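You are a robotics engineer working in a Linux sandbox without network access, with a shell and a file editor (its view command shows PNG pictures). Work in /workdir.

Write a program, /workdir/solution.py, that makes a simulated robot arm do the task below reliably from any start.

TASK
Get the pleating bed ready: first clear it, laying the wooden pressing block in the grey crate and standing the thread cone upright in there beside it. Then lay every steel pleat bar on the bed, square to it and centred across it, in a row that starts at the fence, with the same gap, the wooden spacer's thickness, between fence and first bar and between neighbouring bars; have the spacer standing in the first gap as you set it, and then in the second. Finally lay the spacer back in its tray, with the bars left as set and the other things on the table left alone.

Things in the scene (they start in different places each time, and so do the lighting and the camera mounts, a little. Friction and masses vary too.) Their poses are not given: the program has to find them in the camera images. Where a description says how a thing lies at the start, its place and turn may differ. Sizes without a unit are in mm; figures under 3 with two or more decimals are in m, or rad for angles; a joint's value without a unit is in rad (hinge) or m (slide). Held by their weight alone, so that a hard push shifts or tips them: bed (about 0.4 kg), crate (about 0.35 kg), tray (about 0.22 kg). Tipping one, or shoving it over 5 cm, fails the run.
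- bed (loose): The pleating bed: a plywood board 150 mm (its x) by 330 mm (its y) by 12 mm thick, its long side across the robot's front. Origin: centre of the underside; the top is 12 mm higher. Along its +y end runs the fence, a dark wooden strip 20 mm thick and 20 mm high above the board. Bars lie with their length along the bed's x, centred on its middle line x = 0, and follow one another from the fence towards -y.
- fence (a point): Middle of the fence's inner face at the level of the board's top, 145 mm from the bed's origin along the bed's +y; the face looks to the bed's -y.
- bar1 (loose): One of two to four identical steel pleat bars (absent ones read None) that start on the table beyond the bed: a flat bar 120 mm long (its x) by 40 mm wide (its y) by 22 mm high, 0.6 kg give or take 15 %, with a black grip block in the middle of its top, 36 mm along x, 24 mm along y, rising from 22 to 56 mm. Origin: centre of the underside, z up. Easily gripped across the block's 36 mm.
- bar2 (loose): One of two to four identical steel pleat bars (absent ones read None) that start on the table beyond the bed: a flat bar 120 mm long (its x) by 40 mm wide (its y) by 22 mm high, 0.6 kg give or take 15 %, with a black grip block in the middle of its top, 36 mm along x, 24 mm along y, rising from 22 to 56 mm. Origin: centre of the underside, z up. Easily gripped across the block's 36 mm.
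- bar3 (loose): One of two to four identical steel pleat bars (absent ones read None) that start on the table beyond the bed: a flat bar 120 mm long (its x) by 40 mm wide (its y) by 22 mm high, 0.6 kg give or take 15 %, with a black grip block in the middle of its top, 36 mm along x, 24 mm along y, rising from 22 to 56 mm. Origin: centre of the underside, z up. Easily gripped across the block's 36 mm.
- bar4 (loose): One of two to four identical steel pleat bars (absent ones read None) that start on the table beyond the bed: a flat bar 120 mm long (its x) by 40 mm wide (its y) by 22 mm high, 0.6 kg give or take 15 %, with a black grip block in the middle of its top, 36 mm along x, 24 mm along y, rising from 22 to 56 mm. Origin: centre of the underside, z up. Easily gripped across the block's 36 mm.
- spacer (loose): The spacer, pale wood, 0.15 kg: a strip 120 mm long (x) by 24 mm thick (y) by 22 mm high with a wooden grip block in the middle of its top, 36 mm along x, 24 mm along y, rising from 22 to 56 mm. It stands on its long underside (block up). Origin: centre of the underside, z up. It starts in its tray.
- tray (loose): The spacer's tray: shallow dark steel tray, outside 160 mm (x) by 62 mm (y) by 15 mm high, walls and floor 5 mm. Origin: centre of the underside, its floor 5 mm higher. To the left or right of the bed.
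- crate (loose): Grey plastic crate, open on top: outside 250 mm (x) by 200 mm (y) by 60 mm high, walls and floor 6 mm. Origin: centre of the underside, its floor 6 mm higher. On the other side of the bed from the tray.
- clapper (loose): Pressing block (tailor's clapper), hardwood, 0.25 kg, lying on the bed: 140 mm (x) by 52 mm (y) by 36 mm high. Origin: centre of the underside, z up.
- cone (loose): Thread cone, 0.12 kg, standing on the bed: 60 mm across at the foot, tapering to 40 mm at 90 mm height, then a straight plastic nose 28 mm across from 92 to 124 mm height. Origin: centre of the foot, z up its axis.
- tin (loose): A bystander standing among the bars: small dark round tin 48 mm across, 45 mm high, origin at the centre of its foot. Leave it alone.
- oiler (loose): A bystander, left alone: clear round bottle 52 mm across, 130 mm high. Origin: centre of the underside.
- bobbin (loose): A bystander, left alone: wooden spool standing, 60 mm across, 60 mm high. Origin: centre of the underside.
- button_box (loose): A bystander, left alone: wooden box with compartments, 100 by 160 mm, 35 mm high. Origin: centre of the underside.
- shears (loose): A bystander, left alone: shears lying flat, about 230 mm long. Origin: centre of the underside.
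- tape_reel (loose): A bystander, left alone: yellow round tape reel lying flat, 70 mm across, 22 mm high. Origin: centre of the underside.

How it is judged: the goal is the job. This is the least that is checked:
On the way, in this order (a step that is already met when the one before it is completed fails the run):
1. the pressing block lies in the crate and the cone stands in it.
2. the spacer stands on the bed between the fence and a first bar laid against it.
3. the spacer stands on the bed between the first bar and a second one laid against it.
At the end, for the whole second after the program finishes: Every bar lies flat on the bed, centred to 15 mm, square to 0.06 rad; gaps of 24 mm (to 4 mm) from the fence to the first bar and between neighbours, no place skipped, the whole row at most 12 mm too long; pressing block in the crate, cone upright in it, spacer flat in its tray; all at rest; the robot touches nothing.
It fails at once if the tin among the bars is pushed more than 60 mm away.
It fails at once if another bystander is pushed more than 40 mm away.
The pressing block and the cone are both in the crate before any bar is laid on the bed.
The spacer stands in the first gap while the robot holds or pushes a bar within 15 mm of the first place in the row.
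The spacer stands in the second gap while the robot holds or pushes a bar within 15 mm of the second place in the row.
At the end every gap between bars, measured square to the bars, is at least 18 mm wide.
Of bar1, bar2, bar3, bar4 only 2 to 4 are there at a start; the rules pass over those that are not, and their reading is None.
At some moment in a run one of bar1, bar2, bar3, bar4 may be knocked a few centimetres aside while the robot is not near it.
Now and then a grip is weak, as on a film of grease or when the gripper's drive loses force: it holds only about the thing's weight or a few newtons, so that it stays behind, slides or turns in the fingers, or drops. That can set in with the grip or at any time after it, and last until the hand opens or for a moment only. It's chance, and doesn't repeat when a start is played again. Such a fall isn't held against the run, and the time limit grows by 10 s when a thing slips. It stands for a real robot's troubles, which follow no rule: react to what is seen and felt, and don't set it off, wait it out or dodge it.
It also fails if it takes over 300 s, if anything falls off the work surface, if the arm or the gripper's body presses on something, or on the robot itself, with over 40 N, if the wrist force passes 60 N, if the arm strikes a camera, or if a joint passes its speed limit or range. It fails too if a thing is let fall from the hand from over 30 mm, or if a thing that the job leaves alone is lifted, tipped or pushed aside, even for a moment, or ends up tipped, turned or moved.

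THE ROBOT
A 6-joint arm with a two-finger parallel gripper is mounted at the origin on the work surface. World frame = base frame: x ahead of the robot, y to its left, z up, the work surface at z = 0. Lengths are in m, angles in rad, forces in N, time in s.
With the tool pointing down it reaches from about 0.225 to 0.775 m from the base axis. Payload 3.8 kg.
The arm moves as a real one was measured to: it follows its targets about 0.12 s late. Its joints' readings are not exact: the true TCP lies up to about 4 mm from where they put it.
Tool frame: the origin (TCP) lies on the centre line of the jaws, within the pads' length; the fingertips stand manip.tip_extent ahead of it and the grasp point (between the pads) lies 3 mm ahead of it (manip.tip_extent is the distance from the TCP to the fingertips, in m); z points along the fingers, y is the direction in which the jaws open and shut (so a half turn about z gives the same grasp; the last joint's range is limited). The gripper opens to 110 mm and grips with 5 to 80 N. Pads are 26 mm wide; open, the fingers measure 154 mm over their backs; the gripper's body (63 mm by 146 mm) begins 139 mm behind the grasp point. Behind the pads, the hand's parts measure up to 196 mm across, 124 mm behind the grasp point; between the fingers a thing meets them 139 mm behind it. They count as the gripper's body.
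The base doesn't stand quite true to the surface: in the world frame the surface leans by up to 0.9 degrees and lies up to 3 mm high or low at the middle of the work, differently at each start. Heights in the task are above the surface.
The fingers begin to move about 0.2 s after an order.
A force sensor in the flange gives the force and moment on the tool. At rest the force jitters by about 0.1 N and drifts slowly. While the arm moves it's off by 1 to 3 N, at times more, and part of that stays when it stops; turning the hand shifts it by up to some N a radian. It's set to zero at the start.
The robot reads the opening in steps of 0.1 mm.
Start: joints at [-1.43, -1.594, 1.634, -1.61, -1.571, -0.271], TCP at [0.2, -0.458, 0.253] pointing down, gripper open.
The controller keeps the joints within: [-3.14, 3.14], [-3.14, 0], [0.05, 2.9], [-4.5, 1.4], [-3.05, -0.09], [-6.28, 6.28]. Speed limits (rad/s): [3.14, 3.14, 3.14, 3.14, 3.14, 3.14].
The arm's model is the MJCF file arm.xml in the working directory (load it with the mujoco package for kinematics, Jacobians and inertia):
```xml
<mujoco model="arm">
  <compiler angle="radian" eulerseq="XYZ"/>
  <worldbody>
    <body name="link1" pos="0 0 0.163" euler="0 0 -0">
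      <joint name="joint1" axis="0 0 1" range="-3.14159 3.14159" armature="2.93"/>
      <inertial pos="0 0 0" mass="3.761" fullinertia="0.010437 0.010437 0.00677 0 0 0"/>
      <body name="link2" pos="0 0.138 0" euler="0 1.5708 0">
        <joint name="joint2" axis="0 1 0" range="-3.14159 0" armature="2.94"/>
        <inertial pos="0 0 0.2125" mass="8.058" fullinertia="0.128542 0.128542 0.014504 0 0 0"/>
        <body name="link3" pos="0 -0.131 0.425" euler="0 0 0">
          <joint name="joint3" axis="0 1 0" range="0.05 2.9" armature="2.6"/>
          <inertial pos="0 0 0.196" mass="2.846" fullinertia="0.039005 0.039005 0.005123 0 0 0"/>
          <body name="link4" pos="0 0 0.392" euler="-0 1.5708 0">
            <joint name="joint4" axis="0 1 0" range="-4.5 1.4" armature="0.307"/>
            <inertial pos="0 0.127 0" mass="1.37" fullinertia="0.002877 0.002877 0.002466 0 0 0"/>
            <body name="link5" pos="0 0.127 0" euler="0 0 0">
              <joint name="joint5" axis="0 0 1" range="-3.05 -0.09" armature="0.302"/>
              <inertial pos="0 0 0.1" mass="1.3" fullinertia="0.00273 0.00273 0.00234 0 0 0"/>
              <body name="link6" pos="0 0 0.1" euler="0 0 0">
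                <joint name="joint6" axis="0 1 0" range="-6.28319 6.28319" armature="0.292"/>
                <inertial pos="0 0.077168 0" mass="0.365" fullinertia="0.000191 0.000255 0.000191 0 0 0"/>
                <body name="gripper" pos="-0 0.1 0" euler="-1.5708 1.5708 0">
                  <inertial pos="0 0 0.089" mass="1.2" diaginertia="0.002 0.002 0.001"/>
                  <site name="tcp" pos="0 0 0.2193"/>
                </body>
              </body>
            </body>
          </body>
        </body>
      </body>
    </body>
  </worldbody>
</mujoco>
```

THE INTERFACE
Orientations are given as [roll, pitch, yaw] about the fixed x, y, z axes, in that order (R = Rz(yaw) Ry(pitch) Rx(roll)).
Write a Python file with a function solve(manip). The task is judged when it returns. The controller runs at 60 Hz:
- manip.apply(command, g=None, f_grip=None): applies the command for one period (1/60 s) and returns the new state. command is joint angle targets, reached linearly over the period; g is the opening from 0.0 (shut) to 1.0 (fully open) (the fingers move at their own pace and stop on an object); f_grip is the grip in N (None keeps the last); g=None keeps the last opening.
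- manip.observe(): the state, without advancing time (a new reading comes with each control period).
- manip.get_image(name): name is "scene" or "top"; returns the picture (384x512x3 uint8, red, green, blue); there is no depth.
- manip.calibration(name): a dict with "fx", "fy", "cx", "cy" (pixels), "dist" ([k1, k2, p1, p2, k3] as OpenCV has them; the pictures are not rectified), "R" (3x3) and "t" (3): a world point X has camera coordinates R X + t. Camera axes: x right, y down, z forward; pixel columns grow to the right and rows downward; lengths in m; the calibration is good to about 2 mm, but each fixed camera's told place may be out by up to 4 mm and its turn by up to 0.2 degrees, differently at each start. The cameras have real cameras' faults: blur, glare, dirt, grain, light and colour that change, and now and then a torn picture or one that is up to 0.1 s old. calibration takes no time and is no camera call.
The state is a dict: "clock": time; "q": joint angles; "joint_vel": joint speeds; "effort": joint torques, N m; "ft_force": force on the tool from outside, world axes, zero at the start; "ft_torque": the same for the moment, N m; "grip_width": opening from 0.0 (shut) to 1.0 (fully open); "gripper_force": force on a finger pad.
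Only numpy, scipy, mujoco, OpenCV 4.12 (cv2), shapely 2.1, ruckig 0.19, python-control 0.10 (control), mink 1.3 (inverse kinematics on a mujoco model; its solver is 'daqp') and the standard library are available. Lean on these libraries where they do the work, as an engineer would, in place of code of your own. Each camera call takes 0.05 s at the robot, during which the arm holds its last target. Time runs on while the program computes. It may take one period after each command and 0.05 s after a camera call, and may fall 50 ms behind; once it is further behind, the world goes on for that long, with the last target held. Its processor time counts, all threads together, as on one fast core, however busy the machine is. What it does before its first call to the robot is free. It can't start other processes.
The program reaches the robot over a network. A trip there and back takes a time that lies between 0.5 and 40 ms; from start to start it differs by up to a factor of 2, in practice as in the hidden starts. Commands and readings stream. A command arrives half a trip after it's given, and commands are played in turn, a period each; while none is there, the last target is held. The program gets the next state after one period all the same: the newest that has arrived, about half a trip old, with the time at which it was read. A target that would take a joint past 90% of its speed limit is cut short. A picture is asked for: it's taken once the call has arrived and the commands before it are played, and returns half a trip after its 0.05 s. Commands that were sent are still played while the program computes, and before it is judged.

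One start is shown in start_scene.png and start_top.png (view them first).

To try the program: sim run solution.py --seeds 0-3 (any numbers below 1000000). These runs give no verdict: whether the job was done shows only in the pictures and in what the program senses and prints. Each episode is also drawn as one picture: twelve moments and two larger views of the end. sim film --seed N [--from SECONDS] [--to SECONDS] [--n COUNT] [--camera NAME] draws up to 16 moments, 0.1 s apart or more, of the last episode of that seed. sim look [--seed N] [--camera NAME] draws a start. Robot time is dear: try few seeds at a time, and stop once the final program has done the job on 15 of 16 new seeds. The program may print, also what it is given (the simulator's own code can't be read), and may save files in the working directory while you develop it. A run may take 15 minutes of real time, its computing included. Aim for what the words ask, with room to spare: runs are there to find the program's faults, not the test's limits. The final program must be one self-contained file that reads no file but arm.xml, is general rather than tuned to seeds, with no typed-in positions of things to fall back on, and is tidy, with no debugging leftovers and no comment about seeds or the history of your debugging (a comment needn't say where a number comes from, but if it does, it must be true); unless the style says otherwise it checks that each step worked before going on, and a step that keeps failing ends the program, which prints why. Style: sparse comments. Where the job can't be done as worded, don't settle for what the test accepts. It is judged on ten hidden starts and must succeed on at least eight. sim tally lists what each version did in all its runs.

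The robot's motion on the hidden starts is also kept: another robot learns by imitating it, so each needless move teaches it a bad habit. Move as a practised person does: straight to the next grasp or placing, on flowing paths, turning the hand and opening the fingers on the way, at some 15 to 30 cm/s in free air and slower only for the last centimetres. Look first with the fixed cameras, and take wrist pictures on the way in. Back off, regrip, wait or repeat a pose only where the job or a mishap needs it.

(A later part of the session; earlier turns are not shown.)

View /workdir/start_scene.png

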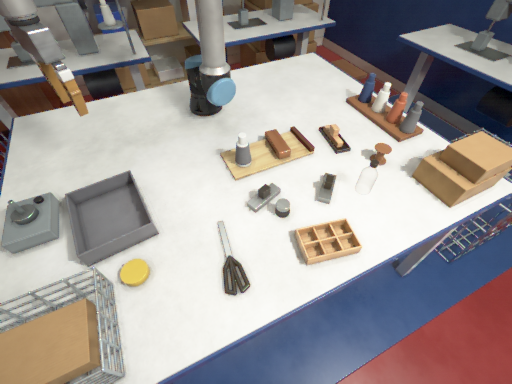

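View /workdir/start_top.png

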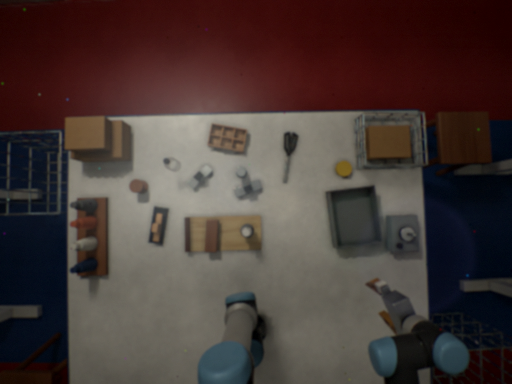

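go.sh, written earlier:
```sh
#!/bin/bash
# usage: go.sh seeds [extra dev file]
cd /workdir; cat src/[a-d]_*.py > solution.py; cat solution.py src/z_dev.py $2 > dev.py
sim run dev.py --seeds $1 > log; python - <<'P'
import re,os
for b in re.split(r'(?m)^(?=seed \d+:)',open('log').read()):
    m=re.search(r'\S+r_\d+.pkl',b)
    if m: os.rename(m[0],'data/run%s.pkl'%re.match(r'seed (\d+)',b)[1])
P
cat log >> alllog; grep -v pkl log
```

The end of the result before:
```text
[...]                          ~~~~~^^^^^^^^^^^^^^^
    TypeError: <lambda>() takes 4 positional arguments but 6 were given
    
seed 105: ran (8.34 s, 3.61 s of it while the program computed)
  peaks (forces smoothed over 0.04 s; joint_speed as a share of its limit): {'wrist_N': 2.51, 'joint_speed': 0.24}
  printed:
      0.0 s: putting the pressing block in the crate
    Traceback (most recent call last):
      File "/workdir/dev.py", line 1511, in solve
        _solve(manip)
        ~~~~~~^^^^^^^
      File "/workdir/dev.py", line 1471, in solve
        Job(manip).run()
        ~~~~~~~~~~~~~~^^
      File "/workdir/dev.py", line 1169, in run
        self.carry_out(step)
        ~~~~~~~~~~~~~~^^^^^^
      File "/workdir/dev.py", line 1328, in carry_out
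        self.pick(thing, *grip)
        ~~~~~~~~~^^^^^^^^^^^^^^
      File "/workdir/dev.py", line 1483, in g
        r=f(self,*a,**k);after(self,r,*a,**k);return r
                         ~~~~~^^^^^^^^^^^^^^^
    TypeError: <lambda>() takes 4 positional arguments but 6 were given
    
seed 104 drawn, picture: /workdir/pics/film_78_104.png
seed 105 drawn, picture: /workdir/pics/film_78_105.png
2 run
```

```bash
cd /workdir && cat go.sh && cat src/a_head.py src/b_vision.py
```

```bash
cd /workdir && cat src/c_arm.py; cat src/z_dev.py inj.py dry.py
```

```bash
cd /workdir && sed -n 1,380p src/d_job.py
```

```bash
cd /workdir && sed -n 381,900p src/d_job.py
```

```text
#!/bin/bash
# usage: go.sh seeds [extra dev file]
cd /workdir; cat src/[a-d]_*.py > solution.py; cat solution.py src/z_dev.py $2 > dev.py
OMP_NUM_THREADS=1 OPENBLAS_NUM_THREADS=1 python dry.py 4 >/dev/null || exit 1
sim run dev.py --seeds $1 > log; python - <<'P'
import re,os
for b in re.split(r'(?m)^(?=seed \d+:)',open('log').read()):
    m=re.search(r'\S+r_\d+.pkl',b)
    if m: os.rename(m[0],'data/run%s.pkl'%re.match(r'seed (\d+)',b)[1])
P
cat log >> alllog; grep -v pkl log
"""Clear the pleating bed and set the pleat bars in a row, a spacer's thickness apart.

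Things are found by fitting their known shapes to both cameras' pictures; they are set down
and pushed home by touch. Poses are 4x4 matrices in the table frame (surface at z = 0).
"""
from collections import Counter, deque
from contextlib import suppress
from dataclasses import dataclass
from functools import cached_property, partial
from itertools import product

import cv2
import mink
import mujoco
import numpy as np
import shapely
from scipy.interpolate import CubicSpline
from scipy.linalg import null_space
from scipy.ndimage import uniform_filter1d
from scipy.optimize import least_squares, linprog
from scipy.spatial.transform import Rotation

cv2.setNumThreads(1)

MM = 1e-3
DT = 1 / 60
FAR = 9.0
UP = np.array([0.0, 0.0, 1.0])


class Failure(Exception):
    """The job can't be carried on."""


class Mishap(Exception):
    """A step went wrong and may be tried again after a fresh look."""


# ---------------------------------------------------------------- geometry

def pose(p=(0, 0, 0), rotvec=(0, 0, 0)):
    T = np.eye(4)
    T[:3, :3] = cv2.Rodrigues(np.array(rotvec, float))[0]
    T[:3, 3] = p
    return T


def flat(x=0.0, y=0.0, z=0.0, yaw=0.0):
    return pose((x, y, z), (0, 0, yaw))


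def nudged(T, shift=(0, 0, 0), rotvec=(0, 0, 0)):
    """T shifted, and turned about its own origin, in table axes."""
    out = pose(T[:3, 3] + shift, rotvec)
    out[:3, :3] = out[:3, :3] @ T[:3, :3]
    return out


def transform(T, points):
    return points @ T[:3, :3].T + T[:3, 3]


def relative(A, B):
    return np.linalg.solve(A, B)


def turn_between(A, B):
    return Rotation.from_matrix(B[:3, :3] @ A[:3, :3].T).as_rotvec()


def yaw_of(T):
    return np.arctan2(T[1, 0], T[0, 0])


def tilt_of(T):
    return np.arccos(np.clip(T[2, 2], -1, 1))


def wrap(angle, period=2 * np.pi):
    return (angle + period / 2) % period - period / 2


def unit(v):
    return v / (np.linalg.norm(v, axis=-1, keepdims=True) + 1e-12)


def ramp(x, zero, one):
    return np.clip((x - zero) / (one - zero), 0, 1)


def midpoints(length, step):
    n = max(1, round(length / step))
    return (np.arange(n) + 0.5) / n


def grid(centre, half, step):
    axes = [c + step * np.arange(-round(h / step), round(h / step) + 1)
            for c, h in zip(centre, np.broadcast_to(half, 2))]
    return np.stack(np.meshgrid(*axes), -1).reshape(-1, 2)


def level(xy, z=0.0):
    return np.c_[xy, np.broadcast_to(z, len(xy))]


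class Part:
    """A convex solid between two counter-clockwise rings of corners, given in mm."""

    def __init__(self, low, high, look):
        low, high = np.array(low) * MM, np.array(high) * MM
        n = len(low)
        self.look, self.corners = look, np.vstack([low, high])
        self.faces = [np.array([low[i], low[(i + 1) % n], high[(i + 1) % n], high[i]]) for i in range(n)]
        self.faces += [low[::-n // 4], high[::n // 4]]
        self.normals = unit(np.array([np.cross(f[2] - f[0], f[3] - f[1]) for f in self.faces]))
        self.offsets = np.array([f[0] @ m for f, m in zip(self.faces, self.normals)])
        self.face_labels = np.r_[np.arange(n) if n == 4 else np.zeros(n, int), 4, 5]
        self.edges = [edge for i in range(n) for edge in (
            (low[i], low[(i + 1) % n], [i, n]), (high[i], high[(i + 1) % n], [i, n + 1]),
            (low[i], high[i], [i, (i - 1) % n]))]

    def distance(self, points):
        return (self.normals @ points.T - self.offsets[:, None]).max(0)

    def hides(self, points, eye, margin):
        rate = self.normals @ (eye - points).T + 1e-12
        cross = (self.offsets[:, None] + margin - self.normals @ points.T) / rate
        return np.where(rate < 0, cross, 0).max(0) < np.where(rate > 0, cross, 1).min(0)

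    def cast(self, eye, rays, margin):
        """Depth at which each ray (a column) enters the solid, and the face it enters by."""
        rate = np.float32(self.normals) @ rays + np.float32(1e-12)
        cross = np.float32(self.offsets + margin - self.normals @ eye)[:, None] / rate
        entries = np.where(rate < 0, cross, 0)
        depth = entries.max(0)
        depth[depth > np.where(rate > 0, cross, FAR).min(0)] = FAR
        return depth, self.face_labels[entries.argmax(0)]


def box(dx, dy, z0, z1, look=None, x=0, y=0):
    ring = [(x + i * dx / 2, y + j * dy / 2) for i, j in ((-1, -1), (1, -1), (1, 1), (-1, 1))]
    return Part([(*p, z0) for p in ring], [(*p, z1) for p in ring], look)


def drum(d0, d1, z0, z1, look=None):
    angles = np.arange(20) * np.pi / 10
    return Part(*[[(d / 2 * np.cos(a), d / 2 * np.sin(a), z) for a in angles]
                  for d, z in ((d0, z0), (d1, z1))], look)


def open_box(dx, dy, height, wall, look):
    return [box(dx - 2 * wall, dy - 2 * wall, 0, wall, look)] + [part for s in (-0.5, 0.5) for part in (
        box(dx, wall, 0, height, look, y=s * (dy - wall)), box(wall, dy, 0, height, look, x=s * (dx - wall)))]


class Shape:
    """Convex parts, with points sampled along their edges and over their faces."""

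    def __init__(self, *parts, period=np.pi, step=6 * MM):
        self.parts, self.period = parts, period
        self.corners = np.vstack([part.corners for part in parts])
        self.centre = (self.corners.min(0) + self.corners.max(0)) / 2
        self.radius = np.linalg.norm(self.corners - self.centre, axis=1).max()
        self.core = np.vstack([(part.corners + 2 * part.corners.mean(0)) / 3 for part in parts])
        edges, spots = [], []
        for part in parts:
            for a, b, faces in part.edges:
                tangent, sides = unit(b - a), part.normals[faces]
                edges += [(a + u * (b - a), tangent, sides) for u in midpoints(np.linalg.norm(b - a), step)]
            for (a, b, c, d), normal in zip(part.faces, part.normals):
                if part.look is not None:
                    spots += [((1 - v) * (a + u * (b - a)) + v * (d + u * (c - d)), normal, part.look)
                              for u in midpoints(np.linalg.norm(b - a), 2 * step)
                              for v in midpoints(np.linalg.norm(d - a), 2 * step)]
        self.points, self.tangents, self.sides = map(np.array, zip(*edges))
        self.sharp = (self.sides[:, 0] * self.sides[:, 1]).sum(1) < 0.7
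        if spots:
            self.spots, self.spot_normals, self.looks = map(np.array, zip(*spots))

    def hides(self, points, eye, margin):
        return np.any([part.hides(points, eye, margin) for part in self.parts], 0)

    def edges_from(self, eye):
        facing = np.einsum('nij,nj->ni', self.sides, eye - self.points) > 0
        seen = np.flatnonzero(np.where(self.sharp, facing.any(1), facing[:, 0] != facing[:, 1]))
        return seen[~self.hides(self.points[seen], eye, -0.3 * MM)]

    def spots_from(self, eye):
        seen = np.flatnonzero((self.spot_normals * unit(eye - self.spots)).sum(1) > 0.3)
        return seen[~self.hides(self.spots[seen], eye, -0.3 * MM)]

    def resting(self, rotvec):
        """The pose in which the turned shape rests on z = 0, its centre over the origin."""
        T = pose(rotvec=rotvec)
        T[:3, 3] = -np.append(transform(T, self.centre)[:2], transform(T, self.corners)[:, 2].min())
        return T


@dataclass(eq=False)
class Thing:
    name: str
    shape: Shape
    T: np.ndarray

    @property
    def centre(self):
        return transform(self.T, self.shape.centre)

    @property
    def corners(self):
        return transform(self.T, self.shape.corners)

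    @property
    def outline(self):
        return shapely.multipoints(self.corners[:, :2]).convex_hull

    def at(self, T):
        return Thing(self.name, self.shape, T)

    def overlaps(self, other, depth):
        return self.outline.buffer(-depth).intersects(other.outline)

    def local(self, points):
        return (points - self.T[:3, 3]) @ self.T[:3, :3]

    def distance(self, points):
        points = self.local(points)
        return np.min([part.distance(points) for part in self.shape.parts], 0)

    def paint(self, eye, rays, depth, labels, first, margin=0):
        """Draw the thing's faces into a depth buffer, labelled from `first` on."""
        eye, rays = self.local(eye), np.float32(self.T[:3, :3].T) @ rays
        for i, part in enumerate(self.shape.parts):
            offset = np.float32(part.corners.mean(0) - eye)
            size = np.linalg.norm(np.ptp(part.corners, axis=0)) / 2 + 2 * margin
            near = np.flatnonzero(offset @ offset - (offset @ rays) ** 2 < size ** 2)
            hit, face = part.cast(eye, rays[:, near], margin)
            front = hit < depth[near]
            depth[near[front]], labels[near[front]] = hit[front], first + 6 * i + face[front]


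DARK, GREY, NEUTRAL, PALE, BROWN, WHITE = range(6)
TABLE = Shape(box(2000, 2000, -100, 0), step=1)
BED = Shape(box(150, 330, 0, 12, PALE), box(150, 20, 12, 32, BROWN, y=155), period=2 * np.pi, step=9 * MM)
FENCE = Shape(BED.parts[1])
BAR = Shape(box(120, 40, 0, 22, NEUTRAL), box(36, 24, 22, 56, DARK), step=5 * MM)
SPACER = Shape(box(120, 24, 0, 22, PALE), box(36, 24, 22, 56, PALE), step=5 * MM)
TRAY = Shape(*open_box(160, 62, 15, 5, DARK))
FULL_TRAY = Shape(box(160, 62, 0, 15, DARK), box(120, 24, 15, 27, PALE), box(36, 24, 27, 61, PALE))
CRATE = Shape(*open_box(250, 200, 60, 6, GREY), step=14 * MM)
CLAPPER = Shape(box(140, 52, 0, 36, BROWN))
CLAPPER_ON_EDGE = Shape(box(140, 36, 0, 52, BROWN))
CONE = Shape(drum(60, 60, 0, 5), drum(60, 40, 5, 89, GREY), drum(28, 28, 89, 124, WHITE), period=0)
TIN = Shape(drum(48, 48, 0, 36, DARK), drum(48, 48, 36, 45, NEUTRAL), period=0)
OILER = Shape(drum(52, 52, 0, 100, WHITE), drum(22, 22, 112, 130, DARK), period=0)

LINKS = {'link2': Shape(box(120, 120, -60, 485), step=1), 'link3': Shape(box(95, 95, -60, 440), step=1),
         'link4': Shape(box(85, 180, -55, 55, y=85), step=1), 'link5': Shape(box(85, 110, 50, 145, y=-5), step=1),
         'gripper': Shape(drum(78, 78, -50, 4), step=1)}
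PALM = Shape(box(47, 143.5, -209.5, -137.5), step=8 * MM)
FINGER = Shape(Part([(-13, 0, -48), (13, 0, -48), (13, 40, -48), (-13, 40, -48)],
                    [(-13, 0, 22), (13, 0, 22), (13, 6, 22), (-13, 6, 22)], None),
               box(30, 43, -136, -48, y=21.5), step=10 * MM)


def hand_at(T, opening):
    return [Thing('finger', FINGER, T @ flat(yaw=yaw) @ flat(y=opening / 2)) for yaw in (0, np.pi)] + [
        Thing('palm', PALM, T)]


# ---------------------------------------------------------------- vision

SLIDING, PLANAR, FREE = [0, 1], [0, 1, 5], [0, 1, 2, 3, 4, 5]


class Camera:
    def __init__(self, name, calibration, weight, blur):
        self.name, self.weight, self.blur = name, weight, blur
        self.focal = calibration['fx'], calibration['fy']
        self.middle = calibration['cx'], calibration['cy']
        self.dist = [float(k) for k in calibration['dist']]
        self.T = self.told = np.vstack([np.c_[calibration['R'], calibration['t']], (0, 0, 0, 1)])

    @property
    def eye(self):
        return -self.T[:3, 3] @ self.T[:3, :3]

    def distortion(self, x, y):
        r2 = x * x + y * y
        k1, k2, _, _, k3 = self.dist
        return 1 + r2 * (k1 + r2 * (k2 + r2 * k3))

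    def pixels(self, x, y, z):
        x, y = x / z, y / z
        scale = self.distortion(x, y)
        return x * scale * self.focal[0] + self.middle[0], y * scale * self.focal[1] + self.middle[1]

    def project(self, points, T=None):
        return np.stack(self.pixels(*transform(self.T if T is None else T, points).T), -1)

    def project_at(self, places, points):
        """Pixel columns and rows of the points, shifted to each of the places."""
        a, b = np.float32(transform(self.T, places)), np.float32(points @ self.T[:3, :3].T)
        return self.pixels(*(a[:, i, None] + b[:, i] for i in range(3)))

    def rays(self, u, v):
        x, y = (u.ravel() - self.middle[0]) / self.focal[0], (v.ravel() - self.middle[1]) / self.focal[1]
        scale = self.distortion(x, y)
        return np.float32(self.T[:3, :3].T @ ([x, y, scale] / np.sqrt(x * x + y * y + scale * scale)))

    def flow(self, points):
        """Derivative of each point's pixel by its position."""
        return np.stack([self.project(points + MM * e) - self.project(points) for e in np.eye(3)], 2) / MM

    def normals(self, points, tangents):
        along = unit(self.project(points + MM * tangents) - self.project(points))
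        return along[:, ::-1] * (1, -1)


def sample(image, u, v, mode=cv2.INTER_LINEAR):
    return cv2.remap(image, np.float32(u), np.float32(v), mode, borderMode=cv2.BORDER_REPLICATE)


class View:
    """One camera's picture, with the maps that shapes are matched against."""

    def __init__(self, camera, frames, robot=()):
        self.camera, self.frames, self.robot = camera, frames, list(robot)

    @cached_property
    def image(self):
        if len(self.frames) < 3:
            return np.float32(self.frames[-1])
        a, b, c = self.frames
        return np.float32(np.maximum(np.minimum(a, b), np.minimum(np.maximum(a, b), c)))

    @cached_property
    def table_colour(self):
        xy = grid((0.5, 0), (0.25, 0.45), 0.02)
        colours = sample(self.image, *self.camera.project(level(xy)).T[:, None])[0]
        order = np.argsort(colours.sum(1))
        return colours[order[len(order) // 2:-len(order) // 5]].mean(0)

    @cached_property
    def balanced(self):
        """The picture with the table made white, and haze and uneven light taken out."""
        image = cv2.transform(self.image, np.diag(1 / self.table_colour))
        light = cv2.transform(image, np.full((1, 3), 1 / 3))
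        white = cv2.medianBlur(cv2.convertScaleAbs(cv2.dilate(light[2::4, 2::4], None), alpha=100), 19)
        white = np.maximum(np.float32(white) / 104, 0.7)
        black = cv2.erode(cv2.erode(cv2.blur(light, (2, 2)), np.ones((4, 4)))[2::4, 2::4], np.ones((15, 15)))
        gain = 0.75 / (white - np.clip(cv2.blur(black, (7, 7)), 0.25 * white, 0.68 * white))
        gain, offset = (cv2.merge([cv2.resize(a, light.shape[::-1])] * 3) for a in (gain, 1 - gain * white))
        return np.maximum(image * gain + offset, 0.01)

    @cached_property
    def edge_map(self):
        """Edge direction as a doubled angle; the length saturates with contrast."""
        image = cv2.sqrt(self.balanced)
        gx, gy = (cv2.Sobel(image, -1, *d, scale=1 / 8) for d in ((1, 0), (0, 1)))
        xx, yy, xy = (cv2.transform(a * b, np.ones((1, 3))) for a, b in ((gx, gx), (gy, gy), (gx, gy)))
< truncated lines 373-412 >
...  return self.edges(thing, [])[2]

    def match(self, thing, shifts, others, limit):
        """Edge and colour agreement of the thing at each shift, and the weight that it merits."""
        points, normals, share = self.edges(thing, others)
        index = thing.shape.spots_from(thing.local(self.camera.eye))
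        spots, looks = transform(thing.T, thing.shape.spots[index]), thing.shape.looks[index]
        free = self.unhidden(spots, others)
        if len(points) < 6 or not free.any():
            return np.zeros((2, len(shifts))), 0.0
        keep = np.arange(len(points))
        if not thing.shape.period:
            # Circles seen edge-on would crowd their points onto a few pixels.
            keep = np.unique(self.camera.project(points) // 2.5 @ (1, 1000), return_index=True)[1]
        keep = thinned(np.sort(keep), limit)
        nx, ny = normals[keep].T
        wanted = np.float32(np.c_[nx * nx - ny * ny, 2 * nx * ny]).ravel() / len(keep)
        edge = sample(self.edge_map, *self.camera.project_at(shifts, points[keep])).reshape(len(shifts), -1)
        colours = []
        for look in np.unique(looks[free]):
            u, v = self.camera.project_at(shifts, thinned(spots[free & (looks == look)], limit // 4))
            rows = len(self.image)
            colours.append(sample(self.look_map, u, np.clip(v, 0, rows - 1) + int(look) * rows).mean(1))
        return np.array([edge @ wanted, np.prod(colours, 0) ** (1 / len(colours))]), share * self.camera.weight

    def edge_offsets(self, pixels, normals, reach):
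        """Distance along each normal to the picture's edge there, and how distinct that edge is."""
        steps = np.arange(-4, 4.01, 0.5)
        lines = pixels[:, None] + steps[:, None] * normals[:, None]
        along = 0.5 * normals[:, None, ::-1] * (1, -1)
        profile = sum(sample(self.image, *np.moveaxis(lines + s * along, -1, 0), cv2.INTER_CUBIC) for s in (-1, 1))
        slope = np.linalg.norm((profile[:, 2:] - profile[:, :-2]) / self.table_colour, axis=2) / 2
        left, mid, right = slope[:, :-2], slope[:, 1:-1], slope[:, 2:]
        peak = (mid >= left) & (mid > right)
        where = steps[2:-2] + 0.25 * (right - left) / np.where(peak, 2 * mid - left - right + 1e-9, np.inf)
        strength = peak * mid ** 2 / (mid ** 2 + 0.1 ** 2)
        best = np.arange(len(pixels)), np.argmax(strength * np.exp(-0.5 * (where / reach) ** 2), 1)
        return where[best], strength[best]

    def differs(self, earlier, points):
        change = cv2.dilate(cv2.blur(cv2.absdiff(self.balanced, earlier.balanced), (3, 3)), None)
        return sample(change, *self.camera.project(points).T[:, None])[0].max(1) > 0.13

    def light(self, points):
        return sample(self.balanced, *self.camera.project(points).T[:, None]).mean()


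def thinned(items, limit):
    return items[np.linspace(0, len(items) - 1, min(limit, len(items))).astype(int)]


def scores(thing, views, others=(), shifts=np.zeros((1, 3)), limit=400):
    values, weights = zip(*(view.match(thing, shifts, others, limit) for view in views))
    edge, colour = np.tensordot(weights, values, 1) / (sum(weights) + 0.03)
    return np.maximum(edge, 0) * (0.15 + 0.85 * colour)


def refine(thing, views, others=(), axes=PLANAR, reaches=(2, 1.5, 1, 0.8, 0.8)):
    """A copy of the thing, moved so that its edges lie on those in the pictures."""
    thing = thing.at(thing.T)
    for reach in reaches:
        H, g = np.diag([1e4] * 3 + [30.0] * 3), np.zeros(6)
        centre = thing.centre
        for view in views:
            points, normals, _ = view.edges(thing, others)
            if len(points) < 6:
                continue
            pixels = view.camera.project(points)
            offset, strength = view.edge_offsets(pixels, normals, reach)
            shift = np.einsum('ni,nij->nj', normals, view.camera.flow(points))
            J = np.c_[shift, np.cross(points - centre, shift)]
            w = view.camera.weight * strength / (1 + (offset / (0.7 * reach)) ** 2) ** 2
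            H += J.T @ (w[:, None] * J)
            g += J.T @ (w * offset)
        advance(thing, H, g, axes)
    return thing


def ridge(A, values, weights=1):
    weighted = weights * A
    return np.linalg.solve(weighted.T @ A + 0.3 * np.eye(A.shape[1]), weighted.T @ values)


class Patch:
    """The part of a picture around a thing, to be compared with a rendering of the thing.

    Every face takes whatever smoothly varying colour suits it, so only the geometry is tested.
    """
    SUB = 3
    OTHERS, ROBOT = 100, 5000

    def __init__(self, view, thing, others):
        self.camera = camera = view.camera
        corners = camera.project(thing.corners)
        size = np.array(view.image.shape[1::-1])
        low = np.clip(corners.min(0).astype(int) - 5, 0, size - 8)
        high = np.clip(corners.max(0).astype(int) + 7, low + 8, size)
        self.size = tuple(high - low)[::-1]
        r, g, b = (view.image[low[1]:high[1], low[0]:high[0]] / view.table_colour).reshape(-1, 3).T
        self.colours = np.c_[0.12 * (r + g + b), 0.7 * (r - b), 0.4 * (r - 2 * g + b)]
        rows, columns = np.indices(np.multiply(self.size, self.SUB))
        self.pixel_of = (rows // self.SUB * self.size[1] + columns // self.SUB).ravel()
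        self.rays = camera.rays(low[0] + (columns + 0.5) / self.SUB - 0.5, low[1] + (rows + 0.5) / self.SUB - 0.5)
        self.depth, self.labels = np.full(rows.size, FAR, np.float32), np.full(rows.size, self.OTHERS)
        for i, other in enumerate(others):
            other.paint(camera.eye, self.rays, self.depth, self.labels, self.OTHERS * (i + 2))
        for part in view.robot:
            part.paint(camera.eye, self.rays, self.depth, self.labels, self.ROBOT, 4 * MM)

    def blurred(self, index, channel, count, weights=None):
        image = np.bincount((self.pixel_of[index] * count + channel).ravel(), weights, len(self.colours) * count)
        image = np.float32(image).reshape(*self.size, count)
        return cv2.GaussianBlur(image, (0, 0), self.camera.blur).reshape(-1, count) / self.SUB ** 2

    def compare(self, thing):
        """Normal equations for the small move of the thing that explains the picture best."""
        depth, labels = self.depth.copy(), self.labels.copy()
        thing.paint(self.camera.eye, self.rays, depth, labels, 0)
        present = np.bincount(np.minimum(labels, self.ROBOT, out=labels), minlength=self.ROBOT + 1) > 0
        present[self.ROBOT] = True
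        own, labels = present[:self.OTHERS].sum(), (np.cumsum(present) - 1)[labels]
        cover = self.blurred(slice(None), labels, present.sum())
        rim = np.uint8((np.abs(cover[:, :own] - 0.5) < 0.35).any(1)).reshape(self.size)
        band = np.flatnonzero(cv2.dilate(rim, np.ones((5, 5))).ravel() & (cover[:, -1] < 0.1))
        if len(band) < 40:
            return np.zeros((6, 6)), np.zeros(6)
        cover, colours, uv = cover[band], self.colours[band], np.c_[divmod(band, self.size[1])]
        spacing = max(4.5, np.sqrt(len(band)) / 6)
        knots = np.unique(np.rint(uv / spacing) @ (1, 1j)) * spacing
        shade = np.exp(-1.5 * np.abs((uv @ (1, 1j))[:, None] - knots) ** 2 / spacing ** 2)
        spread = (uv[:, None] - cover.T @ uv / (cover.sum(0)[:, None] + 1e-6)) / 20
        A = np.c_[10 * cover, cover * spread[..., 0], cover * spread[..., 1], shade * cover[:, own:].sum(1)[:, None]]
        error = ((colours - A @ ridge(A, colours)) ** 2).sum(1, keepdims=True)
        w = 1 / (1 + error / (10 * np.median(error) + 1e-6))
        fit = ridge(A, colours, w)
        miss = colours - A @ fit
        J = self.change(thing, depth, labels, own, 10 * fit[:cover.shape[1]])[band]
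        J = (J - A @ ridge(A, J, w)).reshape(-1, 6)
        weighted = J * np.repeat(w, 3, 0) / (3 * np.mean(w * miss ** 2) + 1e-5)
        return weighted.T @ J, weighted.T @ miss.ravel()

    def change(self, thing, depth, labels, own, palette):
        """Derivative of the rendering by the six motions of the thing about its centre."""
        indices, values = [], []
        for axis, stride in enumerate((1, self.size[1] * self.SUB)):
            a = np.flatnonzero(labels[:-stride] != labels[stride:])
            front = np.where(depth[a] < depth[a + stride], a, a + stride)
            mine = np.where(labels[a] < own, a, a + stride)
            keep = (labels[mine] < own) & ((labels[front] < own) | (depth[mine] < depth[front] + 4 * MM))
            a, front = a[keep], front[keep]
            points = self.camera.eye + (self.rays[:, front] * depth[front]).T
            shift = self.camera.flow(points)[:, axis]
            motion = np.c_[shift, np.cross(points - thing.centre, shift)] * self.SUB / 2
            step = palette[labels[a]] - palette[labels[a + stride]]
            indices += [a, a + stride]
            values += [(step[:, :, None] * motion[:, None]).ravel()] * 2
        return self.blurred(np.concatenate(indices)[:, None], np.arange(18), 18, np.concatenate(values))


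def polish(thing, views, others=(), axes=PLANAR):
    """A copy of the thing, moved so that its rendering matches the pictures."""
    thing = thing.at(thing.T)
    patches = [Patch(view, thing, others) for view in views]
    for _ in range(len(axes) + 1):
        H, g = np.diag([1e5] * 3 + [300.0] * 3), np.zeros(6)
        for patch in patches:
            dH, dg = patch.compare(thing)
            H, g = H + patch.camera.weight ** 4 * dH, g + patch.camera.weight ** 4 * dg
        if advance(thing, H, g, axes) < 0.15 * MM:
            break
    return thing


def settle(thing, views, others, axes=PLANAR):
    """The rendering finds the right edges; the edge fit then places them best."""
    return refine(polish(thing, views, others, axes), views, others, axes, reaches=(1.2, 1))


def advance(thing, H, g, axes):
    """Move the thing by the solution of the normal equations; returns how far that was."""
    if not thing.shape.period:
        H[3:, 3:] += 1e9 * np.outer(thing.T[:3, 2], thing.T[:3, 2])
    move, centre = np.zeros(6), thing.centre
    move[axes] = np.linalg.solve(H[np.ix_(axes, axes)], g[axes])
    thing.T = pose(centre + move[:3], move[3:]) @ pose(-centre) @ thing.T
    return np.linalg.norm(move[:3]) + np.linalg.norm(move[3:]) * thing.shape.radius / 2


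def search(name, shape, views, places, others=(), yaws=None, rest=np.eye(4), count=4, axes=PLANAR):
    """The best fits of a shape over the given places and yaws, as (score, thing), best first."""
    if yaws is None:
        period = shape.period if tilt_of(rest) < 0.1 else 2 * np.pi
        yaws = np.arange(0, period, max(0.1, 0.012 / shape.radius)) if period else [0]
    tiles = np.floor((places[:, :2] - places[:, :2].min(0, initial=9)) / 0.25) @ (1, 100)
    table = np.zeros((len(places), len(yaws)))
    for tile, (j, yaw) in product(np.unique(tiles), enumerate(yaws)):
        inside = places[tiles == tile]
        trial = Thing(name, shape, flat(*inside.mean(0), yaw) @ rest)
        table[tiles == tile, j] = scores(trial, views, None, inside - inside.mean(0), 40)
    found, best = [], table.max(1, initial=0)
    while len(found) < count and best.any():
        i = best.argmax()
        best[np.linalg.norm(places - places[i], axis=1) < 0.25 * shape.radius] = 0
        thing = refine(Thing(name, shape, flat(*places[i], yaws[table[i].argmax()]) @ rest), views, others, axes)
        found.append((scores(thing, views, others)[0], thing))
    return sorted(found, key=lambda fit: -fit[0])


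def likely(view, places, look, height):
    """Those of the places above which the given look shows at the given height."""
    u, v = np.rint(view.camera.project(places + height * UP)).astype(int).T
    rows, columns = view.image.shape[:2]
    return places[view.look_map[np.clip(v, 0, rows - 1) + look * rows, np.clip(u, 0, columns - 1)] > 0.3]


def snap(thing, views, others):
    """The thing moved onto the edges that show within a centimetre or so."""
    shifts = level(grid((0, 0), 0.012, 0.002))
    merit = scores(thing, views, others, shifts, 120) * (1 - 12 * np.linalg.norm(shifts, axis=1))
    return refine(thing.at(nudged(thing.T, shifts[merit.argmax()])), views, others, reaches=(1.4, 1, 0.8))


def sightings(views, things, scenery):
    """For each thing, the pixel of its centre as each camera alone sees it."""
    marks = {thing: [] for thing in things}
    for thing, view in product(things, views):
        others = [other for other in scenery if other is not thing]
        marks[thing].append(view.camera.project(polish(snap(thing, [view], others), [view], others).centre))
    return marks


def align_cameras(cameras, marks):
    """Correct the cameras and the table's lean so that both cameras agree about the sighted things.

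    Leaves cameras and things in the table frame, and returns that frame's pose in the world.
    """
    centres, pixels = np.array([thing.centre for thing in marks]), np.array(list(marks.values()))
    doubt = np.array([[0.35 if thing.shape in (CRATE, CLAPPER) else 0.18] for thing in marks])
    middle = flat(*centres.mean(0)[:2])

    def unpack(x):
        table = middle @ pose(x[0] * 2 * MM * UP, (*x[1:3] * 0.008, 0)) @ np.linalg.inv(middle)
        mounts = [pose(e[:3] * 2.3 * MM, e[3:] * 0.002) @ camera.told @ table
                  for camera, e in zip(cameras, x[3:15].reshape(2, 6))]
        return table, mounts, level(x[15:].reshape(-1, 2) * MM)

    def residuals(x):
        _, mounts, shifts = unpack(x)
        misses = [(camera.project(centres + shifts, T) - pixels[:, i]) / doubt
                  for i, (camera, T) in enumerate(zip(cameras, mounts))]
        return np.concatenate([np.ravel(misses), x[:15]])

    table, mounts, shifts = unpack(least_squares(residuals, np.zeros(15 + 2 * len(marks)), loss='soft_l1',
                                                 f_scale=1.5, ftol=1e-3, x_scale=10).x)
    for camera, T in zip(cameras, mounts):
        camera.T = T
    for thing, shift in zip(marks, shifts):
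        thing.T = nudged(thing.T, shift)
    return table


def block_contrast(bar, view):
    """How much darker a bar's grip block is than the darker of its two ends."""
    block = level(grid((0, 0), (0.006, 0.004), 0.004), 0.04)
    ends = [level(grid((x, 0), (0.006, 0.012), 0.006), 0.022) for x in (-0.046, 0.046)]
    ends = [end[~BAR.parts[1].hides(end, bar.local(view.camera.eye), 2 * MM)] for end in ends]
    darker = min(view.light(transform(bar.T, end)) for end in ends if len(end))
    return 1 - view.light(transform(bar.T, block)) / darker


def apart(fits, limit):
    """The best of the fits that don't stand in one another."""
    kept = []
    for score, thing in sorted(fits, key=lambda fit: -fit[0]):
        if not any(thing.overlaps(other, 4 * MM) for _, other in kept):
            kept.append((score, thing))
    return kept[:limit]


def clear_of(xy, things, margin):
    return xy[~shapely.contains_xy(shapely.union_all([t.outline for t in things]).buffer(margin), *xy.T)]
```

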